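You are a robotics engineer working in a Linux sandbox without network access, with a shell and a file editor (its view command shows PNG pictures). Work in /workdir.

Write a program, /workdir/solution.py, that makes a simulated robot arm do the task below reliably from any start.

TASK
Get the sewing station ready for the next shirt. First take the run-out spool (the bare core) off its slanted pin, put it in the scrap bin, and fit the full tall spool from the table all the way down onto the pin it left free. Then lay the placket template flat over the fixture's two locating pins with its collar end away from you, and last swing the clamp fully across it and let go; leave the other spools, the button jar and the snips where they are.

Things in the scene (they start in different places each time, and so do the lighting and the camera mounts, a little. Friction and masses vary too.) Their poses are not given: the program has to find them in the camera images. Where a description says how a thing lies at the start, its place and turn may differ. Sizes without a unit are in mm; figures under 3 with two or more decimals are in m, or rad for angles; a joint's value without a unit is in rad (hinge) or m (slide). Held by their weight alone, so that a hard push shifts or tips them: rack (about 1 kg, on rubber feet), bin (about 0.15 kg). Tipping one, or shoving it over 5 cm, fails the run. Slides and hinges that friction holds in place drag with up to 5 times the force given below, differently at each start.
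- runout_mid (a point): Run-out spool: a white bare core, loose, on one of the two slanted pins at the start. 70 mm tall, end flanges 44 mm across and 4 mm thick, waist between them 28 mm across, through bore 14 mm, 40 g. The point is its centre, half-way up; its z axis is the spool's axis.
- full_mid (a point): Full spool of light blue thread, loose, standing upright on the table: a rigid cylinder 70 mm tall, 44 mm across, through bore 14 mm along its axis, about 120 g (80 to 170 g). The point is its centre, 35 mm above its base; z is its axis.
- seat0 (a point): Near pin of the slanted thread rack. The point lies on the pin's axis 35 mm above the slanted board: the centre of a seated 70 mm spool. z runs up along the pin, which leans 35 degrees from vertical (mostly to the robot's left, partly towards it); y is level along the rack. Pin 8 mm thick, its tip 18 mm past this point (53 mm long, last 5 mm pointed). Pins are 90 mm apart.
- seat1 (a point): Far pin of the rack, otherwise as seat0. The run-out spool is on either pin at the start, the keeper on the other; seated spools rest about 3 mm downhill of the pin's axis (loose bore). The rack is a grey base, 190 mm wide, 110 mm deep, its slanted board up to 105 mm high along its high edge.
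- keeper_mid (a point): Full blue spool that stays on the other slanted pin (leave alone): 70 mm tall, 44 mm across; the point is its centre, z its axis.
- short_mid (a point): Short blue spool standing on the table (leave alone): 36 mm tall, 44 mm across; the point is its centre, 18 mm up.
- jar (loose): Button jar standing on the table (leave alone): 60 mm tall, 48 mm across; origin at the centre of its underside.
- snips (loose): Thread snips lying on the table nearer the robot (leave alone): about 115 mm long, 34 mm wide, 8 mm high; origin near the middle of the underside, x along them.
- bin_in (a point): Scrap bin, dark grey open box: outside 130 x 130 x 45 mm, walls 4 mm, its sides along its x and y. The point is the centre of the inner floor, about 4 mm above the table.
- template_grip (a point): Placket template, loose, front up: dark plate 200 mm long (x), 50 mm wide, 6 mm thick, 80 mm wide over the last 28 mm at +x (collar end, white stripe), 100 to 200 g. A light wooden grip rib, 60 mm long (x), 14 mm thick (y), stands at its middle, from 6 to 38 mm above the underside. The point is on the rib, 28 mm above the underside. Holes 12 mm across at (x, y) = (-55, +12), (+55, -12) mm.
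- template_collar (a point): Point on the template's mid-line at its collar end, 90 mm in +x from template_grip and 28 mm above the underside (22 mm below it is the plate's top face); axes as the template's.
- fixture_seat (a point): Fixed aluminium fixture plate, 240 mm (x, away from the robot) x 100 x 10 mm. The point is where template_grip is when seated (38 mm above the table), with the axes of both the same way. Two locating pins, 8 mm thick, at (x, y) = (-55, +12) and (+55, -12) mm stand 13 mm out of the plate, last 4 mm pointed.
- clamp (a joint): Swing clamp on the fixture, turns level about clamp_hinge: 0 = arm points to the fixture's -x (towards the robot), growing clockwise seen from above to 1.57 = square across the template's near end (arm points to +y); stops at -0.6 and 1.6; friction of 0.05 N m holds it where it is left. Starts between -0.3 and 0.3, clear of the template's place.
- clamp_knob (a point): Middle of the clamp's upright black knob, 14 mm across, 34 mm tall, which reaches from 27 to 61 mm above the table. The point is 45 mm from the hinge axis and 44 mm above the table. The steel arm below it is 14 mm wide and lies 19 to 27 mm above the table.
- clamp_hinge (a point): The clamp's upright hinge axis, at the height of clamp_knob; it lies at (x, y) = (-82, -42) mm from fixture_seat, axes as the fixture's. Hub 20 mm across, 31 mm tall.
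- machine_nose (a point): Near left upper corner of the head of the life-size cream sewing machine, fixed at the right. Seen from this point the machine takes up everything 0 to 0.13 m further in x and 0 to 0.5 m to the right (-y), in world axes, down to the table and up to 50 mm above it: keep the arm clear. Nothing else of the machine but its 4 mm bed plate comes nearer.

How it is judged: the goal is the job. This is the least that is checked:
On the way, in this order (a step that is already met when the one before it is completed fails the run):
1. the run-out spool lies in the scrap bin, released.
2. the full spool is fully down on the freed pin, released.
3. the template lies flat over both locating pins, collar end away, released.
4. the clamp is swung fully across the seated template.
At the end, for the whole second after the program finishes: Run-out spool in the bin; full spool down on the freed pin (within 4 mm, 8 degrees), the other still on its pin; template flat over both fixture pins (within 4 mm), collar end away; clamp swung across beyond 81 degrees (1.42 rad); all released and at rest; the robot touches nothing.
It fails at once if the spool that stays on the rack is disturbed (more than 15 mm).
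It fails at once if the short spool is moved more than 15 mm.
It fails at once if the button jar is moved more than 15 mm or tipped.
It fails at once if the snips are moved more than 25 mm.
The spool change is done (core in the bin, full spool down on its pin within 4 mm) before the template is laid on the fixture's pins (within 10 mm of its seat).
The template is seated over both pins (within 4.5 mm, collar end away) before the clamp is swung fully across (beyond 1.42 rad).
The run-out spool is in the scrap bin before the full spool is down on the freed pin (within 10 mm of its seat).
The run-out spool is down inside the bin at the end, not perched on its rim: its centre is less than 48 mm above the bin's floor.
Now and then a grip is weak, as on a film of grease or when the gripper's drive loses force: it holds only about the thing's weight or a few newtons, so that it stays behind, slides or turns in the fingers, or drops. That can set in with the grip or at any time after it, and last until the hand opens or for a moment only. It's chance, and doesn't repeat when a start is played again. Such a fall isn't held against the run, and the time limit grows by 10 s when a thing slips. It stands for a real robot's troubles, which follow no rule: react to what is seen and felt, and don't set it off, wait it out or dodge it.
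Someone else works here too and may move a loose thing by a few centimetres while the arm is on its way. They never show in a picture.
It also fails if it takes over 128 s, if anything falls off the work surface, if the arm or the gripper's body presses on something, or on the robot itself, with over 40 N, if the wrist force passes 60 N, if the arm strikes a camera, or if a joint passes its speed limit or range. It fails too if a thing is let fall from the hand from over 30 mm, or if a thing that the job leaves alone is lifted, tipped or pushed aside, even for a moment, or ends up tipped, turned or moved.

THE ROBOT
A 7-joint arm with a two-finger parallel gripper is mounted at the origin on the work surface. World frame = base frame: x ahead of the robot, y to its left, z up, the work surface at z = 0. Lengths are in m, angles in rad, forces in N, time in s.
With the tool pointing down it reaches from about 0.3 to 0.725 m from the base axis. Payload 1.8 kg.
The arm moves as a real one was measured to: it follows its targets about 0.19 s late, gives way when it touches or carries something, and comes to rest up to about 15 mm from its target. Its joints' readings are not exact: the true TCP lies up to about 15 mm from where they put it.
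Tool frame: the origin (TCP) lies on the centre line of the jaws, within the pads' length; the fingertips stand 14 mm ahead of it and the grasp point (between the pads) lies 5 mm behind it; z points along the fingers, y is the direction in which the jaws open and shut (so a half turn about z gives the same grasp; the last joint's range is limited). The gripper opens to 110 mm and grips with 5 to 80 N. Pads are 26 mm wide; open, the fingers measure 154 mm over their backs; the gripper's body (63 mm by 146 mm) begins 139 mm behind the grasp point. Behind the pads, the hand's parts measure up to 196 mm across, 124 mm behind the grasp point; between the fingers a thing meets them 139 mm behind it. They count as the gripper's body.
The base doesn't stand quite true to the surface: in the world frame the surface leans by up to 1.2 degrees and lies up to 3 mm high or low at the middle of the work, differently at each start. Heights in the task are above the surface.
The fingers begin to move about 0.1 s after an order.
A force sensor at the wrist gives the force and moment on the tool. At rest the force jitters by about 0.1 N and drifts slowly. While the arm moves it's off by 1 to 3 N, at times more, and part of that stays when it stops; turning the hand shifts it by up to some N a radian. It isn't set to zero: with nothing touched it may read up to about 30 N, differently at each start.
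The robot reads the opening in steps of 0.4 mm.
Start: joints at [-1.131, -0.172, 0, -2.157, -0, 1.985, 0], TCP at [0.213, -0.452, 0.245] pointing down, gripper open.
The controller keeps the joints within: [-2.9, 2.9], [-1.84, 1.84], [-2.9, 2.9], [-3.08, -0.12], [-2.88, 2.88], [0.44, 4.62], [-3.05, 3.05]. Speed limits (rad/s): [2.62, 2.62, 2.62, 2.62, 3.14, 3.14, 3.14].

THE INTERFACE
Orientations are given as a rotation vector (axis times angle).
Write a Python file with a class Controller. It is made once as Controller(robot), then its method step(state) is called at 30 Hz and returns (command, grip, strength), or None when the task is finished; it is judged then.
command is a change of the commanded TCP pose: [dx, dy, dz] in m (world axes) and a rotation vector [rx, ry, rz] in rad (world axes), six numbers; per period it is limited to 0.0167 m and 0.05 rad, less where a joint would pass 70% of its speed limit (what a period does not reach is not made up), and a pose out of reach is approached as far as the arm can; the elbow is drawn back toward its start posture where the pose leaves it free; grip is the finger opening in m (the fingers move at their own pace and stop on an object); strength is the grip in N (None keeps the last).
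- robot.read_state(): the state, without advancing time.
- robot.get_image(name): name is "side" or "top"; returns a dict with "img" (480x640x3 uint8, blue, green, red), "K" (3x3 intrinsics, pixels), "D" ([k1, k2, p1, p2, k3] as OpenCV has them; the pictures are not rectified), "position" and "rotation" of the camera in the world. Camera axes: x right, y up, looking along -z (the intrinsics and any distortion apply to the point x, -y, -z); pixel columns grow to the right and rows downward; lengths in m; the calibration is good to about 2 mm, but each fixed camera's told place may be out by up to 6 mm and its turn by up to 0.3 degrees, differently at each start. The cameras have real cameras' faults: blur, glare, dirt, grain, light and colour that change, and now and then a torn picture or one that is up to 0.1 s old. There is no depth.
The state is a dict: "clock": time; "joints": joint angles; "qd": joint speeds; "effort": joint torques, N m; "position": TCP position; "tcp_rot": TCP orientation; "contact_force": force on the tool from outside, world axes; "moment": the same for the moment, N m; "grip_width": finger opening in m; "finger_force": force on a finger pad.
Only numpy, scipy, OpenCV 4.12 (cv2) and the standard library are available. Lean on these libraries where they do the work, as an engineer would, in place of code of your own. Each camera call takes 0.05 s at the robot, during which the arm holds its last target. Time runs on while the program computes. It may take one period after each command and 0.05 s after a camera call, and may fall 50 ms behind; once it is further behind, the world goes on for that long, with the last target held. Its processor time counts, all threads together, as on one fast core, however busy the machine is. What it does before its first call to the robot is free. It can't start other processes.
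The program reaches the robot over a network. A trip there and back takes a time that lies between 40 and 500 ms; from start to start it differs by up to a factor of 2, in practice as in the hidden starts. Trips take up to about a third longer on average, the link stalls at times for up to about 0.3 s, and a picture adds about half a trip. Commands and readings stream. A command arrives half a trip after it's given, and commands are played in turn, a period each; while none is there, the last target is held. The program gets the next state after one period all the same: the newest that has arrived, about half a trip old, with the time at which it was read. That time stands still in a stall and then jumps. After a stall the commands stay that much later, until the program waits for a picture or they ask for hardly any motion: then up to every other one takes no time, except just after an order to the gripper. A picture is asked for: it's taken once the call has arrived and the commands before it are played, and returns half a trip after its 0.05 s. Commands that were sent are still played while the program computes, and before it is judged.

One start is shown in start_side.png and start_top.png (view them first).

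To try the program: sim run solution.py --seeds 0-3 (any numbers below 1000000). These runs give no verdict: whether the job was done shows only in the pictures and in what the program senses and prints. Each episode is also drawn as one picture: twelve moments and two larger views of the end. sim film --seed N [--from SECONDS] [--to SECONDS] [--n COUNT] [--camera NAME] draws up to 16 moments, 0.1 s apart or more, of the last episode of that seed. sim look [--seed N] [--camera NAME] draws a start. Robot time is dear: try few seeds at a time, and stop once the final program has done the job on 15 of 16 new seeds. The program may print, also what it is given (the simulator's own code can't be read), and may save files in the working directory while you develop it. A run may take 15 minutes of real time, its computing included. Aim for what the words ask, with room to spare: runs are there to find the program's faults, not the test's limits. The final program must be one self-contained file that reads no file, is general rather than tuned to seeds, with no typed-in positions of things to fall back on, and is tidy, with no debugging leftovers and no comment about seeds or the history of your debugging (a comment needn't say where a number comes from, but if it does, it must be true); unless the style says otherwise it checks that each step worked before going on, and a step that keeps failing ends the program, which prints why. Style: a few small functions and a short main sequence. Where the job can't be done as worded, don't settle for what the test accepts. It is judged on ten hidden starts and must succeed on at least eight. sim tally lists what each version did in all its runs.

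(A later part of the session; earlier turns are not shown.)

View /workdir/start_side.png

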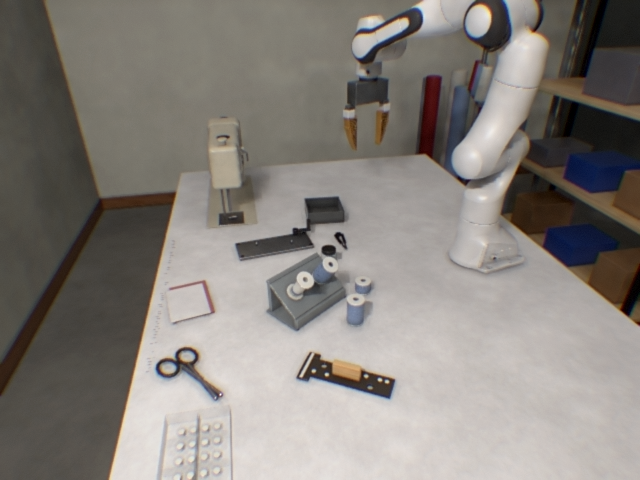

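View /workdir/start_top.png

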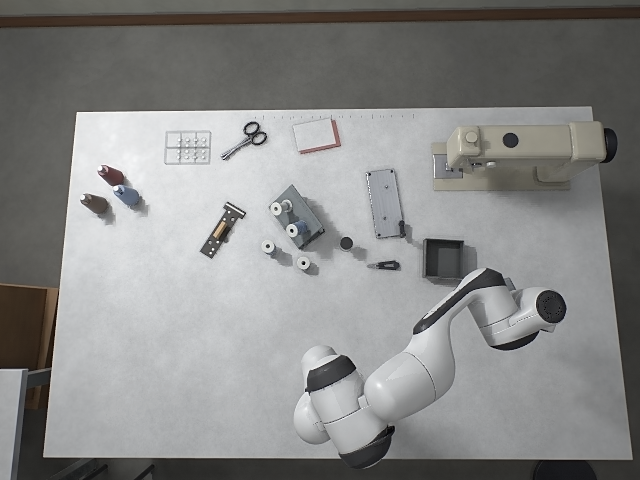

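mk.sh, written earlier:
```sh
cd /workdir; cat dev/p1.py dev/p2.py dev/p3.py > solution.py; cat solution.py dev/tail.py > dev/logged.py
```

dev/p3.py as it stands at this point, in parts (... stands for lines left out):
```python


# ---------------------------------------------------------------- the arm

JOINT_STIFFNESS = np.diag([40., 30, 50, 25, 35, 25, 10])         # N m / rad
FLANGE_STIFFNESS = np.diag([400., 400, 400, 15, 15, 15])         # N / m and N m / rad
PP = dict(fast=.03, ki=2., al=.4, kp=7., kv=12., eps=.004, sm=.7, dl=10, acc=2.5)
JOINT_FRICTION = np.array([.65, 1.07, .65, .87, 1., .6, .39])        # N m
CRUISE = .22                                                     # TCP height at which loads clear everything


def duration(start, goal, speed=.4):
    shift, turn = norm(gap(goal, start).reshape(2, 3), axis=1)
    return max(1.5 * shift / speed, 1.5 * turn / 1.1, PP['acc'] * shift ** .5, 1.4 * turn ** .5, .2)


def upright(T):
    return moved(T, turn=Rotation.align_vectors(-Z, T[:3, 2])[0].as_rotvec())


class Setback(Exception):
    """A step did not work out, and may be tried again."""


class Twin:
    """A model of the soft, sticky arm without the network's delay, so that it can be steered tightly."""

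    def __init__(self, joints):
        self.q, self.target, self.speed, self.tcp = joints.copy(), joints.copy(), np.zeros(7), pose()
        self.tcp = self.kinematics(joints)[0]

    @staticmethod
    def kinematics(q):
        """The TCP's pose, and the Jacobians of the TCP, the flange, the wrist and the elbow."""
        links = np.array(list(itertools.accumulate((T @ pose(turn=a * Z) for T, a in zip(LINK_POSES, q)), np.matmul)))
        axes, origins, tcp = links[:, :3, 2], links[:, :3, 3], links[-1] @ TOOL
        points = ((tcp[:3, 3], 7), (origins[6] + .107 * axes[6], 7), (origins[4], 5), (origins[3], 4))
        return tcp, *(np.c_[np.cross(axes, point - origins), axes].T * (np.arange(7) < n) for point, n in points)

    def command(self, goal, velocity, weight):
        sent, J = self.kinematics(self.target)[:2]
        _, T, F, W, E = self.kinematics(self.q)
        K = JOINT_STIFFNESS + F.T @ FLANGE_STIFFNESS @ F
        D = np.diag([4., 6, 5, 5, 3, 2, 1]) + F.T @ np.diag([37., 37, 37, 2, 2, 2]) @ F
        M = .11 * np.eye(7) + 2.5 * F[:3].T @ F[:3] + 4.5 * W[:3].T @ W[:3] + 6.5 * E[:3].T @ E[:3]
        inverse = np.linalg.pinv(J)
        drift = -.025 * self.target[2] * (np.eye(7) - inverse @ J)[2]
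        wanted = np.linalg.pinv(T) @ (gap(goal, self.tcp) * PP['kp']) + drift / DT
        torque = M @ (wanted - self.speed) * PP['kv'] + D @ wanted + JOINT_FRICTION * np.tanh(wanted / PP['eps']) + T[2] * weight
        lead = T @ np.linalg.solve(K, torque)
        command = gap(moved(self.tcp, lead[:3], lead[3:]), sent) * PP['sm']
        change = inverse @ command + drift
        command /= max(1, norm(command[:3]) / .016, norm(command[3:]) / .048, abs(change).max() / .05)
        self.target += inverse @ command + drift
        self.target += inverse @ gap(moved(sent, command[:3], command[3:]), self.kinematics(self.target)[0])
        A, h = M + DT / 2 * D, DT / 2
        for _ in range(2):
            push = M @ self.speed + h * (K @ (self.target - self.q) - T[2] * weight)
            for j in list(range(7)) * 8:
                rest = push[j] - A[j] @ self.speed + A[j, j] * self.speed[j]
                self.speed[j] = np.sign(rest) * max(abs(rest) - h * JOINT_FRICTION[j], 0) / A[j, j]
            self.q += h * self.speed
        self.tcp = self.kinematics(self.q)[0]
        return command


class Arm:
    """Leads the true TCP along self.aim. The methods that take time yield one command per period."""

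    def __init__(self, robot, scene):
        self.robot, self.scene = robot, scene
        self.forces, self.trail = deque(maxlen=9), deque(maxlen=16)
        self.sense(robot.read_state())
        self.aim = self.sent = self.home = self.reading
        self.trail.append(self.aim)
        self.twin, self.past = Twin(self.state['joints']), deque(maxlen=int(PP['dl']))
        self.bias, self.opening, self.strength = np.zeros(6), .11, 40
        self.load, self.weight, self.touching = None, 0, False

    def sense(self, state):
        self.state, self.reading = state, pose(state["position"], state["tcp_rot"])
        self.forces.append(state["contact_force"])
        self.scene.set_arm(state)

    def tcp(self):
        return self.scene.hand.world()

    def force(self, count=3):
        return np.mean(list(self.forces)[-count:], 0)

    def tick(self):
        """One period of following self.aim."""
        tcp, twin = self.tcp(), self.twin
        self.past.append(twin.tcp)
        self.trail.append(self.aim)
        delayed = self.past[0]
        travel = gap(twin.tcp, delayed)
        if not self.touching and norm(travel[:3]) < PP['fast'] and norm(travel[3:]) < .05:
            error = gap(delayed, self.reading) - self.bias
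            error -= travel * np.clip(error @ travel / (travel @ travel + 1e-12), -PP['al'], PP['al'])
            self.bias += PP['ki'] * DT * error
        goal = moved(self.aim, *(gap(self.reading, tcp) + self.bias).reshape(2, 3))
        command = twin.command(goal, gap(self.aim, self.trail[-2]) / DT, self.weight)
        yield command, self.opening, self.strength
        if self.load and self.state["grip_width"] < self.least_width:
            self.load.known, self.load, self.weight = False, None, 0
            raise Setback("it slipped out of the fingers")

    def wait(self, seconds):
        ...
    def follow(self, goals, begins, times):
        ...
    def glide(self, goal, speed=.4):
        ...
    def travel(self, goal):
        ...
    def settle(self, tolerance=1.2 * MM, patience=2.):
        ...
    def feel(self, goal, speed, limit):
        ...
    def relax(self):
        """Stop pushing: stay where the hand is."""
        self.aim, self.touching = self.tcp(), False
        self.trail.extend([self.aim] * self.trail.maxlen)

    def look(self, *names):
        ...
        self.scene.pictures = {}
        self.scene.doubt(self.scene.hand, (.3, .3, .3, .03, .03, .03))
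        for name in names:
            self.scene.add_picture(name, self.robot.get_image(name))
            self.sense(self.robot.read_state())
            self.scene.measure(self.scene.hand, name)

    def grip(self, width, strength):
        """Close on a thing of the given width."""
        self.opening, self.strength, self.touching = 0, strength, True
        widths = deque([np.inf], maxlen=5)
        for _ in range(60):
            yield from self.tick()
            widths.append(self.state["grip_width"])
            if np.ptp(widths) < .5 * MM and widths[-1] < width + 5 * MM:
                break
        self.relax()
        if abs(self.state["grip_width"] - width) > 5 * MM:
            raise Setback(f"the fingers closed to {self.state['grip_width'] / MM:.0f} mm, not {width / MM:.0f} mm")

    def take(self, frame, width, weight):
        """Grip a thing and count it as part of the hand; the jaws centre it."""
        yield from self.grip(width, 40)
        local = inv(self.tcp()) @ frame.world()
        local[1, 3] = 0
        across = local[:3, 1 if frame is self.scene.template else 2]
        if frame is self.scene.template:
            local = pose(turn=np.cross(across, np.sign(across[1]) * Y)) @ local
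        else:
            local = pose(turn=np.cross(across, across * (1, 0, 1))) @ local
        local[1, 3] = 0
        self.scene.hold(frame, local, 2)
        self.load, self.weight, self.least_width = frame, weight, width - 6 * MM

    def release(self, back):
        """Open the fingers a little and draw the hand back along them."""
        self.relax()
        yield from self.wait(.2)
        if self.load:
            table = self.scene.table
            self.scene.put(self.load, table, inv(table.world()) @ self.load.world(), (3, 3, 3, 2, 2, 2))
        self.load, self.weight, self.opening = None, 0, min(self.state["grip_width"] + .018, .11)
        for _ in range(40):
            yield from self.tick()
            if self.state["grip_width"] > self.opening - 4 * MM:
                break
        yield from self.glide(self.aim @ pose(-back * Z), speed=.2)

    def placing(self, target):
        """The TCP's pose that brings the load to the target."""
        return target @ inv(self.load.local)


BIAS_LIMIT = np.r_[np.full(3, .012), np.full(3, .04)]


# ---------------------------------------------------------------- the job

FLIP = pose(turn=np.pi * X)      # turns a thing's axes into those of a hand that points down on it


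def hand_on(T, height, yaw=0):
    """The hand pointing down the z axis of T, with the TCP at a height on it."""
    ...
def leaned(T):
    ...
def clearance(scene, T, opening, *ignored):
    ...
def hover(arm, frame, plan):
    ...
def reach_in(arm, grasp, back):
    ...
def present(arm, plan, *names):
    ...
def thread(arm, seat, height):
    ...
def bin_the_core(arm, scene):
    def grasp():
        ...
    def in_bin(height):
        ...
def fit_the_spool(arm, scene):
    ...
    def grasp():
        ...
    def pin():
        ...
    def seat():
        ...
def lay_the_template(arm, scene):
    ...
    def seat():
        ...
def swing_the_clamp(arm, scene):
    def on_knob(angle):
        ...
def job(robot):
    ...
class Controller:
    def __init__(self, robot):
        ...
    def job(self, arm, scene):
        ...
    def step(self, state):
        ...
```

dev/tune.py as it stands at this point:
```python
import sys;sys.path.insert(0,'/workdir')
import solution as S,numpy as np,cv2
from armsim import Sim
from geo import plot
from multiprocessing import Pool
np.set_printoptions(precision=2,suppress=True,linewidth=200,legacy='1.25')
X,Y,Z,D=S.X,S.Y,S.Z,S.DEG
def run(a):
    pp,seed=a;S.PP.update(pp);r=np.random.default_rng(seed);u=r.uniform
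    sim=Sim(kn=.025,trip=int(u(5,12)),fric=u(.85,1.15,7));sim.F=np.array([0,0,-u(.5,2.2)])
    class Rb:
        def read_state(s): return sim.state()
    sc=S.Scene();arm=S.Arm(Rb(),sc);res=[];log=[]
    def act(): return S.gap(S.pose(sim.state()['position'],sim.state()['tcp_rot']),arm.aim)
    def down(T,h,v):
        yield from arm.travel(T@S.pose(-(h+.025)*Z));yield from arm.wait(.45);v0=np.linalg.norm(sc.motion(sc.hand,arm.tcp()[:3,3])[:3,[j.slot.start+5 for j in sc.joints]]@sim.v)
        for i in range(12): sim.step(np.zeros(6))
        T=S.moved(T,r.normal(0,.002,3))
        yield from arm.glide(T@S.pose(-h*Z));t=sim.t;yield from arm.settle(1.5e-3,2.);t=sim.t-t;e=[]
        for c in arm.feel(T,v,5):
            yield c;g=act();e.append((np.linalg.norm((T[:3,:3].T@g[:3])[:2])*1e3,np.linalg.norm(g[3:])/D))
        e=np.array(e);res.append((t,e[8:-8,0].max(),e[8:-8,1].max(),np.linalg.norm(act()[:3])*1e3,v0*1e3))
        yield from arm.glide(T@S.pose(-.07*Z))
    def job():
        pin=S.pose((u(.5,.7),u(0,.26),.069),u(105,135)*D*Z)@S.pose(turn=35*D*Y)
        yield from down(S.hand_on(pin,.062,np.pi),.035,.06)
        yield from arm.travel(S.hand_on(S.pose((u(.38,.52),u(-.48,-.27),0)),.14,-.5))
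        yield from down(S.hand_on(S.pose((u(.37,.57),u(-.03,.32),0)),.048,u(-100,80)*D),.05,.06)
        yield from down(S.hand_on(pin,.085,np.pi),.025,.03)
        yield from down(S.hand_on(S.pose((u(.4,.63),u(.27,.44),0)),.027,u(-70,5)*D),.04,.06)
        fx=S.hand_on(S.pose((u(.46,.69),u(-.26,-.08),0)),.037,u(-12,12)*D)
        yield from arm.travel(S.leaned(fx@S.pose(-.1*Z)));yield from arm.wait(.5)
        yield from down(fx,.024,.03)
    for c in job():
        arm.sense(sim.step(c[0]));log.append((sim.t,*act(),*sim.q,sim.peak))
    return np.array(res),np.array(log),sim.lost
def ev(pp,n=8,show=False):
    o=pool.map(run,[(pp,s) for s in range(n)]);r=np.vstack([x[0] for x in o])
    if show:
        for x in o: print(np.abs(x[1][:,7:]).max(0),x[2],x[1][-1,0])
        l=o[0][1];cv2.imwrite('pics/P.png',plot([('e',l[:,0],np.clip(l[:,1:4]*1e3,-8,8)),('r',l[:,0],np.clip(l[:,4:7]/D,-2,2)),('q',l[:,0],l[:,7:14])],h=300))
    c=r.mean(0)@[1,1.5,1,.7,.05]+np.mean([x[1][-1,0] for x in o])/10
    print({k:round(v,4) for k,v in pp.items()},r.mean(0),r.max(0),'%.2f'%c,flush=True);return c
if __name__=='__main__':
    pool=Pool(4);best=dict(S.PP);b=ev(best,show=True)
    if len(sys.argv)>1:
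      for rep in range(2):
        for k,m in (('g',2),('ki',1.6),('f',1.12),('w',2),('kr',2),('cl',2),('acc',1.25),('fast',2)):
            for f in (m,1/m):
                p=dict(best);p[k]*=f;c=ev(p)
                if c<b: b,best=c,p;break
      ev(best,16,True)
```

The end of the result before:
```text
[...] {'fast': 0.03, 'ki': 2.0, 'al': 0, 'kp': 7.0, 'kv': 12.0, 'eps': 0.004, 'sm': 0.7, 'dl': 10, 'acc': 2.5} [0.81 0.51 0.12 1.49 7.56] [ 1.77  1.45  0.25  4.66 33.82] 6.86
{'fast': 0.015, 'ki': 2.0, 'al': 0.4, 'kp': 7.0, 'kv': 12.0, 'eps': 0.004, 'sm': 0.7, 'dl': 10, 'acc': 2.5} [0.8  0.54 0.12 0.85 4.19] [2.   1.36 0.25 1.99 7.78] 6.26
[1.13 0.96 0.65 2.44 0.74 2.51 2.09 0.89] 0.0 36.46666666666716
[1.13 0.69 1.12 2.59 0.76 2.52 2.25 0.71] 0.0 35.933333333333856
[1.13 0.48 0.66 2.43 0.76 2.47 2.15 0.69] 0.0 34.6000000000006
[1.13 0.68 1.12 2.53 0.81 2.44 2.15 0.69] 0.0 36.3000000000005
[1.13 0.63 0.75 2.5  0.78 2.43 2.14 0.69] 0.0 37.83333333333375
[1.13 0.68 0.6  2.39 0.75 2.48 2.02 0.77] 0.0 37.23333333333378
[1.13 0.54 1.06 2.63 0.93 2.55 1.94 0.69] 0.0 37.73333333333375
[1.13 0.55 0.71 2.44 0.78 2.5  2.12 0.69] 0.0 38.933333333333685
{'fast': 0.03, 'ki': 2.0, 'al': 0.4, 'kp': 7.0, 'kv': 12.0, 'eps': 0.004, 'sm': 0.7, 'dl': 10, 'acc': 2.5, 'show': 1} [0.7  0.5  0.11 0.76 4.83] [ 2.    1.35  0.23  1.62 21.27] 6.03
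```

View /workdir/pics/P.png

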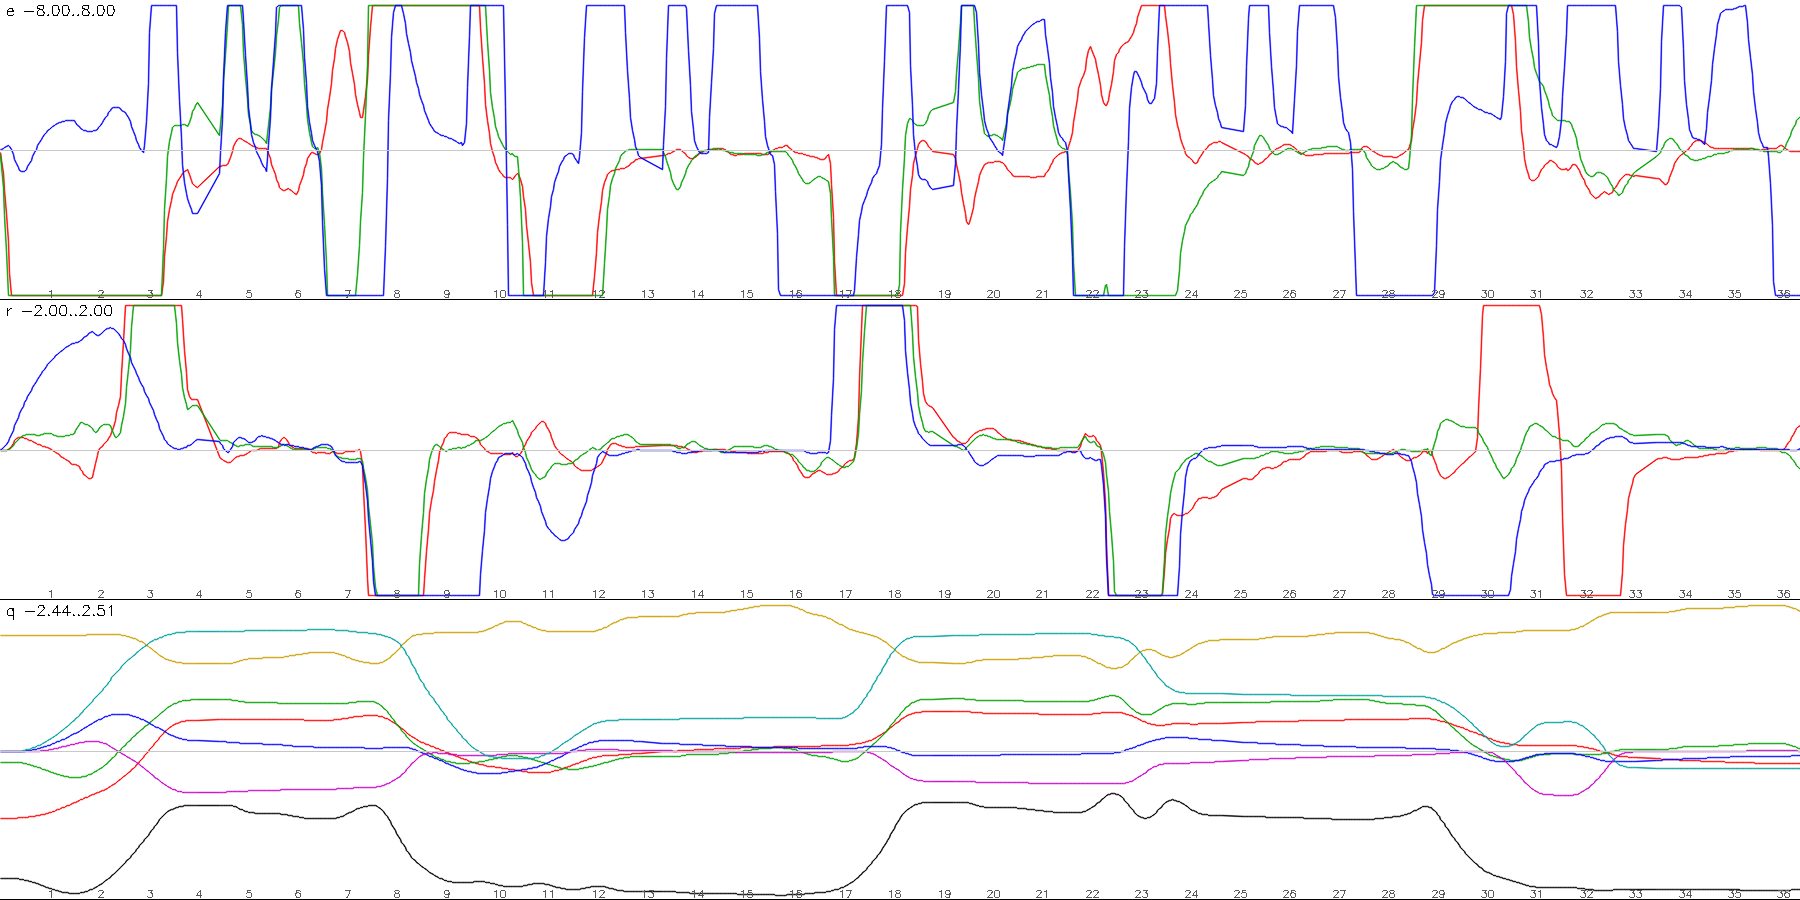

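```bash
cd /workdir; python3 - <<'E'
s=open('dev/p3.py').read()
a=s.index('JOINT_STIFFNESS = ');b=s.index('def duration')
s=s[:a]+'''JOINT_STIFFNESS, FLANGE_STIFFNESS = np.diag([40., 30, 50, 25, 35, 25, 10]), np.diag([400., 400, 400, 15, 15, 15])
JOINT_DAMPING, FLANGE_DAMPING = np.diag([4., 6, 5, 5, 3, 2, 1]), np.diag([37., 37, 37, 2, 2, 2])
JOINT_FRICTION = np.array([.65, 1.07, .65, .87, 1., .6, .39])    # N m
CRUISE = .22                                                     # TCP height at which loads clear everything


'''+s[b:]
s=s.replace("PP['acc']","2.3")
a=s.index('class Twin');b=s.index('    def sense')
s=s[:a]+'''class Twin:
    """A model of the soft, sticky arm without the network's delay, so that it can be steered tightly."""

    def __init__(self, joints):
        self.q, self.target, self.speed = joints.copy(), joints.copy(), np.zeros(7)
        self.past = deque([(self.kinematics(joints)[0], joints)], maxlen=10)    # the oldest is as old as a reading

    @staticmethod
    def kinematics(q):
        """The TCP's pose, and the Jacobians of the TCP, the flange, the wrist and the elbow."""
        links = np.array(list(itertools.accumulate((T @ pose(turn=a * Z) for T, a in zip(LINK_POSES, q)), np.matmul)))
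        axes, origins, tcp = links[:, :3, 2], links[:, :3, 3], links[-1] @ TOOL
        points = ((tcp[:3, 3], 7), (origins[6] + .107 * axes[6], 7), (origins[4], 5), (origins[3], 4))
        return tcp, *(np.c_[np.cross(axes, point - origins), axes].T * (np.arange(7) < n) for point, n in points)

    def steer(self, goal, weight, joints_read):
        """The command that takes the model towards the goal. The model then plays it."""
        tcp, T, F, W, E = self.kinematics(self.q)
        self.past.append((tcp, self.q))
        K = JOINT_STIFFNESS + F.T @ FLANGE_STIFFNESS @ F
        D = JOINT_DAMPING + F.T @ FLANGE_DAMPING @ F
        M = .11 * np.eye(7) + 2.5 * F[:3].T @ F[:3] + 4.5 * W[:3].T @ W[:3] + 6.5 * E[:3].T @ E[:3]
        sent, J = self.kinematics(self.target)[:2]
        inverse = np.linalg.pinv(J)
        elbow = (np.eye(7) - inverse @ J) @ (.04 * (joints_read - self.past[0][1]) - .025 * self.target * (np.arange(7) == 2))

        wanted = np.linalg.pinv(T) @ gap(goal, tcp) * 8 + elbow / DT
        torque = M @ (wanted - self.speed) * 12 + D @ wanted + JOINT_FRICTION * np.tanh(wanted / .005) + T[2] * weight
        command = .8 * gap(moved(tcp, *(T @ np.linalg.solve(K, torque)).reshape(2, 3)), sent)
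        command /= max(1, norm(command[:3]) / .016, norm(command[3:]) / .048, abs(inverse @ command + elbow).max() / .05)

        self.target += inverse @ command + elbow
        self.target += inverse @ gap(moved(sent, *command.reshape(2, 3)), self.kinematics(self.target)[0])
        for _ in range(2):
            self.advance(DT / 2, M, D, K @ (self.target - self.q) - T[2] * weight)
        return command

    def advance(self, time, M, D, torque):
        """An implicit time step with dry friction, solved joint by joint."""
        A, impulse = M + time * D, M @ self.speed + time * torque
        for j in list(range(7)) * 8:
            rest = impulse[j] - A[j] @ self.speed + A[j, j] * self.speed[j]
            self.speed[j] = np.sign(rest) * max(abs(rest) - time * JOINT_FRICTION[j], 0) / A[j, j]
        self.q = self.q + time * self.speed


class Arm:
    """Leads the true TCP along self.aim. The methods that take time yield one command per period."""

    def __init__(self, robot, scene):
        self.robot, self.scene, self.forces = robot, scene, deque(maxlen=9)
        self.sense(robot.read_state())
        self.aim = self.home = self.reading
        self.twin, self.bias = Twin(self.state["joints"]), np.zeros(6)
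        self.opening, self.strength, self.touching = .11, 40, False
        self.load, self.weight, self.least_width = None, 0, 0

'''+s[b:]
a=s.index('    def tick(');b=s.index('        yield command, self.opening')
s=s[:a]+'''    def tick(self):
        """One period of following self.aim. In slow free motion, learn by how much the twin is off."""
        then, now = self.twin.past[0][0], self.twin.past[-1][0]
        travel = gap(now, then)
        if not self.touching and norm(travel[:3]) < .03 and norm(travel[3:]) < .05:
            error = gap(then, self.reading) - self.bias
            error -= travel * np.clip(error @ travel / (travel @ travel + 1e-12), -.4, .4)    # the delay varies
            self.bias += 3 * DT * error
        goal = moved(self.aim, *(gap(self.reading, self.tcp()) + self.bias).reshape(2, 3))
        command = self.twin.steer(goal, self.weight, self.state["joints"])
'''+s[b:]
s=s.replace("        self.trail.extend([self.aim] * self.trail.maxlen)\n","")
s=s.replace("\n\nBIAS_LIMIT = np.r_[np.full(3, .012), np.full(3, .04)]\n","")
a=s.index('    def grip(');b=s.index('    def take(')
s=s[:a]+'''    def grip(self, width, strength):
        """Close gently on a thing of the given width; the pads give by a few mm."""
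        self.strength, self.touching = strength, True
        widths = deque([np.inf], maxlen=5)
        for _ in range(60):
            self.opening = self.opening - 3 * MM if self.opening > width else 0
            yield from self.tick()
            widths.append(self.state["grip_width"])
            if np.ptp(widths) < .5 * MM and widths[-1] < width + 4 * MM:
                break
        self.relax()
        print('grip', widths[-1], self.state['finger_force'])
        if not -10 * MM < widths[-1] - width < 4 * MM:
            raise Setback(f"the fingers closed to {widths[-1] / MM:.0f} mm, not {width / MM:.0f} mm")

'''+s[b:]
s=s.replace("frame, weight, width - 6 * MM",'frame, weight, self.state["grip_width"] - 5 * MM').replace('self.state["grip_width"] + .018','self.state["grip_width"] + .024')
open('dev/p3.py','w').write(s)
s=open('dev/tune.py').read().replace("S.PP.update(pp);","").replace("dict(S.PP)","{}");open('dev/tune.py','w').write(s)
E
sh dev/mk.sh; OMP_NUM_THREADS=1 python3 dev/tune.py; sim run dev/logged.py --seeds 0-1
```

```text
[1.13 0.96 0.65 2.44 0.74 2.51 2.09 0.9 ] 0.0 35.26666666666723
[1.13 0.69 1.11 2.59 0.77 2.52 2.25 0.73] 0.0 34.83333333333392
[1.13 0.48 0.66 2.43 0.76 2.47 2.16 0.69] 0.0 34.13333333333396
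[1.13 0.68 1.11 2.53 0.81 2.44 2.15 0.69] 0.0 36.03333333333385
[1.13 0.63 0.75 2.5  0.79 2.43 2.14 0.69] 0.0 36.73333333333381
[1.13 0.68 0.6  2.39 0.75 2.48 2.02 0.79] 0.0 36.366666666667165
[1.13 0.54 1.06 2.63 0.91 2.55 1.92 0.73] 0.0 35.433333333333884
[1.13 0.55 0.71 2.44 0.78 2.5  2.12 0.69] 0.0 37.300000000000445
{} [0.66 0.57 0.12 0.63 3.54] [ 1.83  1.28  0.29  1.49 16.2 ] 5.83
seed 0: ran (82.1 s, 1.95 s of it while the program computed)
  peaks (forces smoothed over 0.04 s; joint_speed as a share of its limit): {'wrist_N': 13.13, 'joint_speed': 0.44}
  printed:
    0.3 0.7928051979082752
    10.2 grip 0.037594999999999996 40.09104668932537
    17.4 bin [-0.21  1.15  7.62]
    19.1 core 0.6531682024527885 [1.46 1.3  4.73]
    19.1 bin_the_core 19.6583
    27.3 grip 0.04088 39.999761444723845
    29.8 held change [ 1.55  0.38 -7.63] [ 0.17 -2.21  0.01]
    29.8 keeper 0.80927089323138
    35.8 thread [ 1.   -1.48  6.1 ]
    37.4 held change [-2.74 -0.3   7.41] [-0.18  1.14 -0.04]
    37.4 keeper 0.8188446521457192
    42.7 thread [ 1.4   0.94 -2.99]
    44.5 spool 0.8752761334549914 [ 2.63 -0.83 -1.03]
    44.5 fit_the_spool 45.4667
    52.7 grip 0.012045 39.99386662913821
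    56.6 held change [ 0.64  0.12 -3.48] [-0.02  0.1   0.1 ]
    60.0 held change [-0.41 -0.01  0.98] [ 0.03 -0.52 -0.  ]
    63.2 thread [-0.31  0.16  3.75]
    66.2 template 0.7383520066337315 [ 0.63  0.05  1.54 -1.7  -0.33 -0.3 ] 0.8304950780282101 0.08189918500143407
    66.2 lay_the_template 67.3083
    72.1 grip 0.01168 10.000260788443711
    76.3 pushed 59 [ 0.    0.   -0.    0.02  0.04 -0.  ]
    79.4 clamp 0.5820072741945884 1.6286298263506922 0.7593105286578931
    79.4 swing_the_clamp 80.4833
    tag 0152
seed 1: ran (69.62 s, 2.15 s of it while the program computed)
  peaks (forces smoothed over 0.04 s; joint_speed as a share of its limit): {'wrist_N': 11.57, 'joint_speed': 0.49}
  printed:
    0.4 0.7652434263833158
    9.6 grip 0.03796 40.69265712545405
    16.5 bin [0.26 0.37 4.92]
    18.2 core 0.6876313349505699 [3.32 0.99 2.61]
    18.2 bin_the_core 18.5583
    25.2 grip 0.040514999999999995 39.972195050304805
    28.0 held change [ 0.63  0.09 -2.5 ] [-0.03  0.12 -0.  ]
    28.0 keeper 0.7161903412305206
    33.1 thread [-0.42  2.43  0.74]
    34.9 spool 0.7035830184296793 [ 2.16 -1.2  -0.67]
    34.9 fit_the_spool 35.65
    41.5 grip 0.012045 39.9807452897312
    45.5 held change [-2.09 -0.17 -3.51] [ 0.1  -0.46  0.05]
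    48.6 held change [-0.14 -0.02  2.16] [ 0.06 -0.13 -0.  ]
    52.0 thread [ 0.37 -0.15  1.95]
    55.0 template 0.6723382901134857 [ 0.22  0.86  1.08 -1.77 -0.01 -0.15] 0.8094403621079065 0.10704664884130927
    55.0 lay_the_template 55.7333
    60.2 grip 0.01168 10.000327856687363
    64.3 pushed 59 [ 0.    0.   -0.    0.01  0.05  0.02]
    67.2 clamp 0.47724910174306057 1.5611591014295196 0.6821845311189083
    67.2 swing_the_clamp 67.975
    tag 9583
seed 0 drawn, picture: /workdir/pics/film_16_0.png
seed 1 drawn, picture: /workdir/pics/film_16_1.png
2 run
```

```bash
cd /workdir; python3 dev/rv.py 0152
```

View /workdir/pics/P.png

View /workdir/pics/S.png

View /workdir/pics/film_16_0.png

```text
cpu 3.8940695100000022 0.0 jmax [1.1 0.5 0.7 2.5 1.  2.5 2.2]
0 0.8 top 
1 1.2 side hand/s 0.75 0.96 [-2.3 10.9] | template/t 0.93 1.00 [-0.5  0.9] | template/s 0.91 1.00 [10.  -7.2] | bin/t 0.81 1.00 [-0.4 -0.6] | bin/s 0.97 1.00 [-2.5  2.3] | rack/t 0.93 1.00 [-0.3  0.2] | rack/s 0.90 1.00 [0.  1.3] | fixture/t 0.87 1.00 [ 0.8 -0.2] | fixture/s 0.72 1.00 [ 0.4 -0.1] | clamp/t 0.77 0.87 [0.2 0.1] | clamp/s 0.88 0.90 [0.1 0. ] | jar/t 0.97 1.00 [0.6 0.3] | jar/s 0.96 1.00 [0.6 0. ] | full/t 0.89 1.00 [0.2 0. ] | full/s 0.87 0.78 [ 0.1 -0.1] | short/t 0.90 1.00 [ 0.2 -0.5] | short/s 0.83 1.00 [-0.  -0.1]
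2 6.8 side hand/s 0.80 0.80 [4.6 2.4]
3 7.3 top hand/t 0.87 0.77 [1.  1.1] | core/s 0.77 0.85 [0.  0.1] | core/t 0.94 1.00 [0.4 0.1]
4 15.2 side hand/s 0.75 0.93 [-0.1 -1.4] | bin/s 0.97 0.94 [-0.2  0. ]
5 19.7 side hand/s 0.79 0.95 [-0.1  1.6] | core/s 0.65 0.74 [0.5 3.7]
6 23.2 side hand/s 0.79 0.93 [ 0.3 -1.2] | full/s 0.86 0.78 [ 0.1 -0. ]
7 30.5 side hand/s 0.38 0.68 [0. 0.]
8 30.9 top hand/t 0.86 0.75 [-0.   0.7] | full/s 0.82 0.57 [ 4.3 -7. ] | full/t 0.91 0.79 [5.2 1. ] | keeper/s 0.88 0.80 [0.1 0.2] | keeper/t 0.75 1.00 [ 0.2 -0. ]
9 37.9 side hand/s 0.72 0.68 [0.1 2.3]
10 38.3 top hand/t 0.86 0.72 [ 0.1 -0.4] | full/s 0.85 0.47 [-3.   8.9] | full/t 0.87 0.82 [-4.4 -0.4] | keeper/s 0.89 0.83 [0.1 0.1] | keeper/t 0.76 1.00 [ 0.1 -0. ]
11 45.0 side hand/s 0.73 0.80 [-0.3  0.9]
12 45.5 top hand/t 0.88 0.81 [ 0.1 -0.1] | full/s 0.88 0.78 [2.1 0.9] | full/t 0.88 0.95 [-1.6 -0.5]
13 48.9 side hand/s 0.70 0.85 [ 0.5 -0.7] | template/s 0.91 1.00 [ 0.1 -0.1]
14 57.1 side hand/s 0.62 0.50 [-0.2 -0.7]
15 57.6 top hand/t 0.55 0.43 [-0.5 -0.4] | template/s 0.77 0.90 [-1.  -2.3] | template/t 0.93 0.98 [1.9 1.5]
16 60.4 side hand/s 0.74 0.80 [-0.6 -0.1] | template/s 0.81 0.98 [0.  0.8]
17 66.9 side hand/s 0.55 0.58 [-0.3 -0. ]
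18 67.3 top hand/t 0.50 0.51 [-0.1  0.1] | template/s 0.60 1.00 [-0.1  2.1] | template/t 0.93 0.72 [1.  0.2] | clamp/s 0.89 0.90 [ 0. -0.] | clamp/t 0.77 0.87 [0.2 0.1]
19 80.0 side hand/s 0.68 0.82 [ 0.1 -0.8]
20 80.5 top hand/t 0.58 0.65 [0.3 0.1] | clamp/s 0.58 0.94 [-0.   0.1] | template/s 0.61 0.93 [-0.  -0.2] | template/t 0.95 0.74 [-0.2 -0. ]
```

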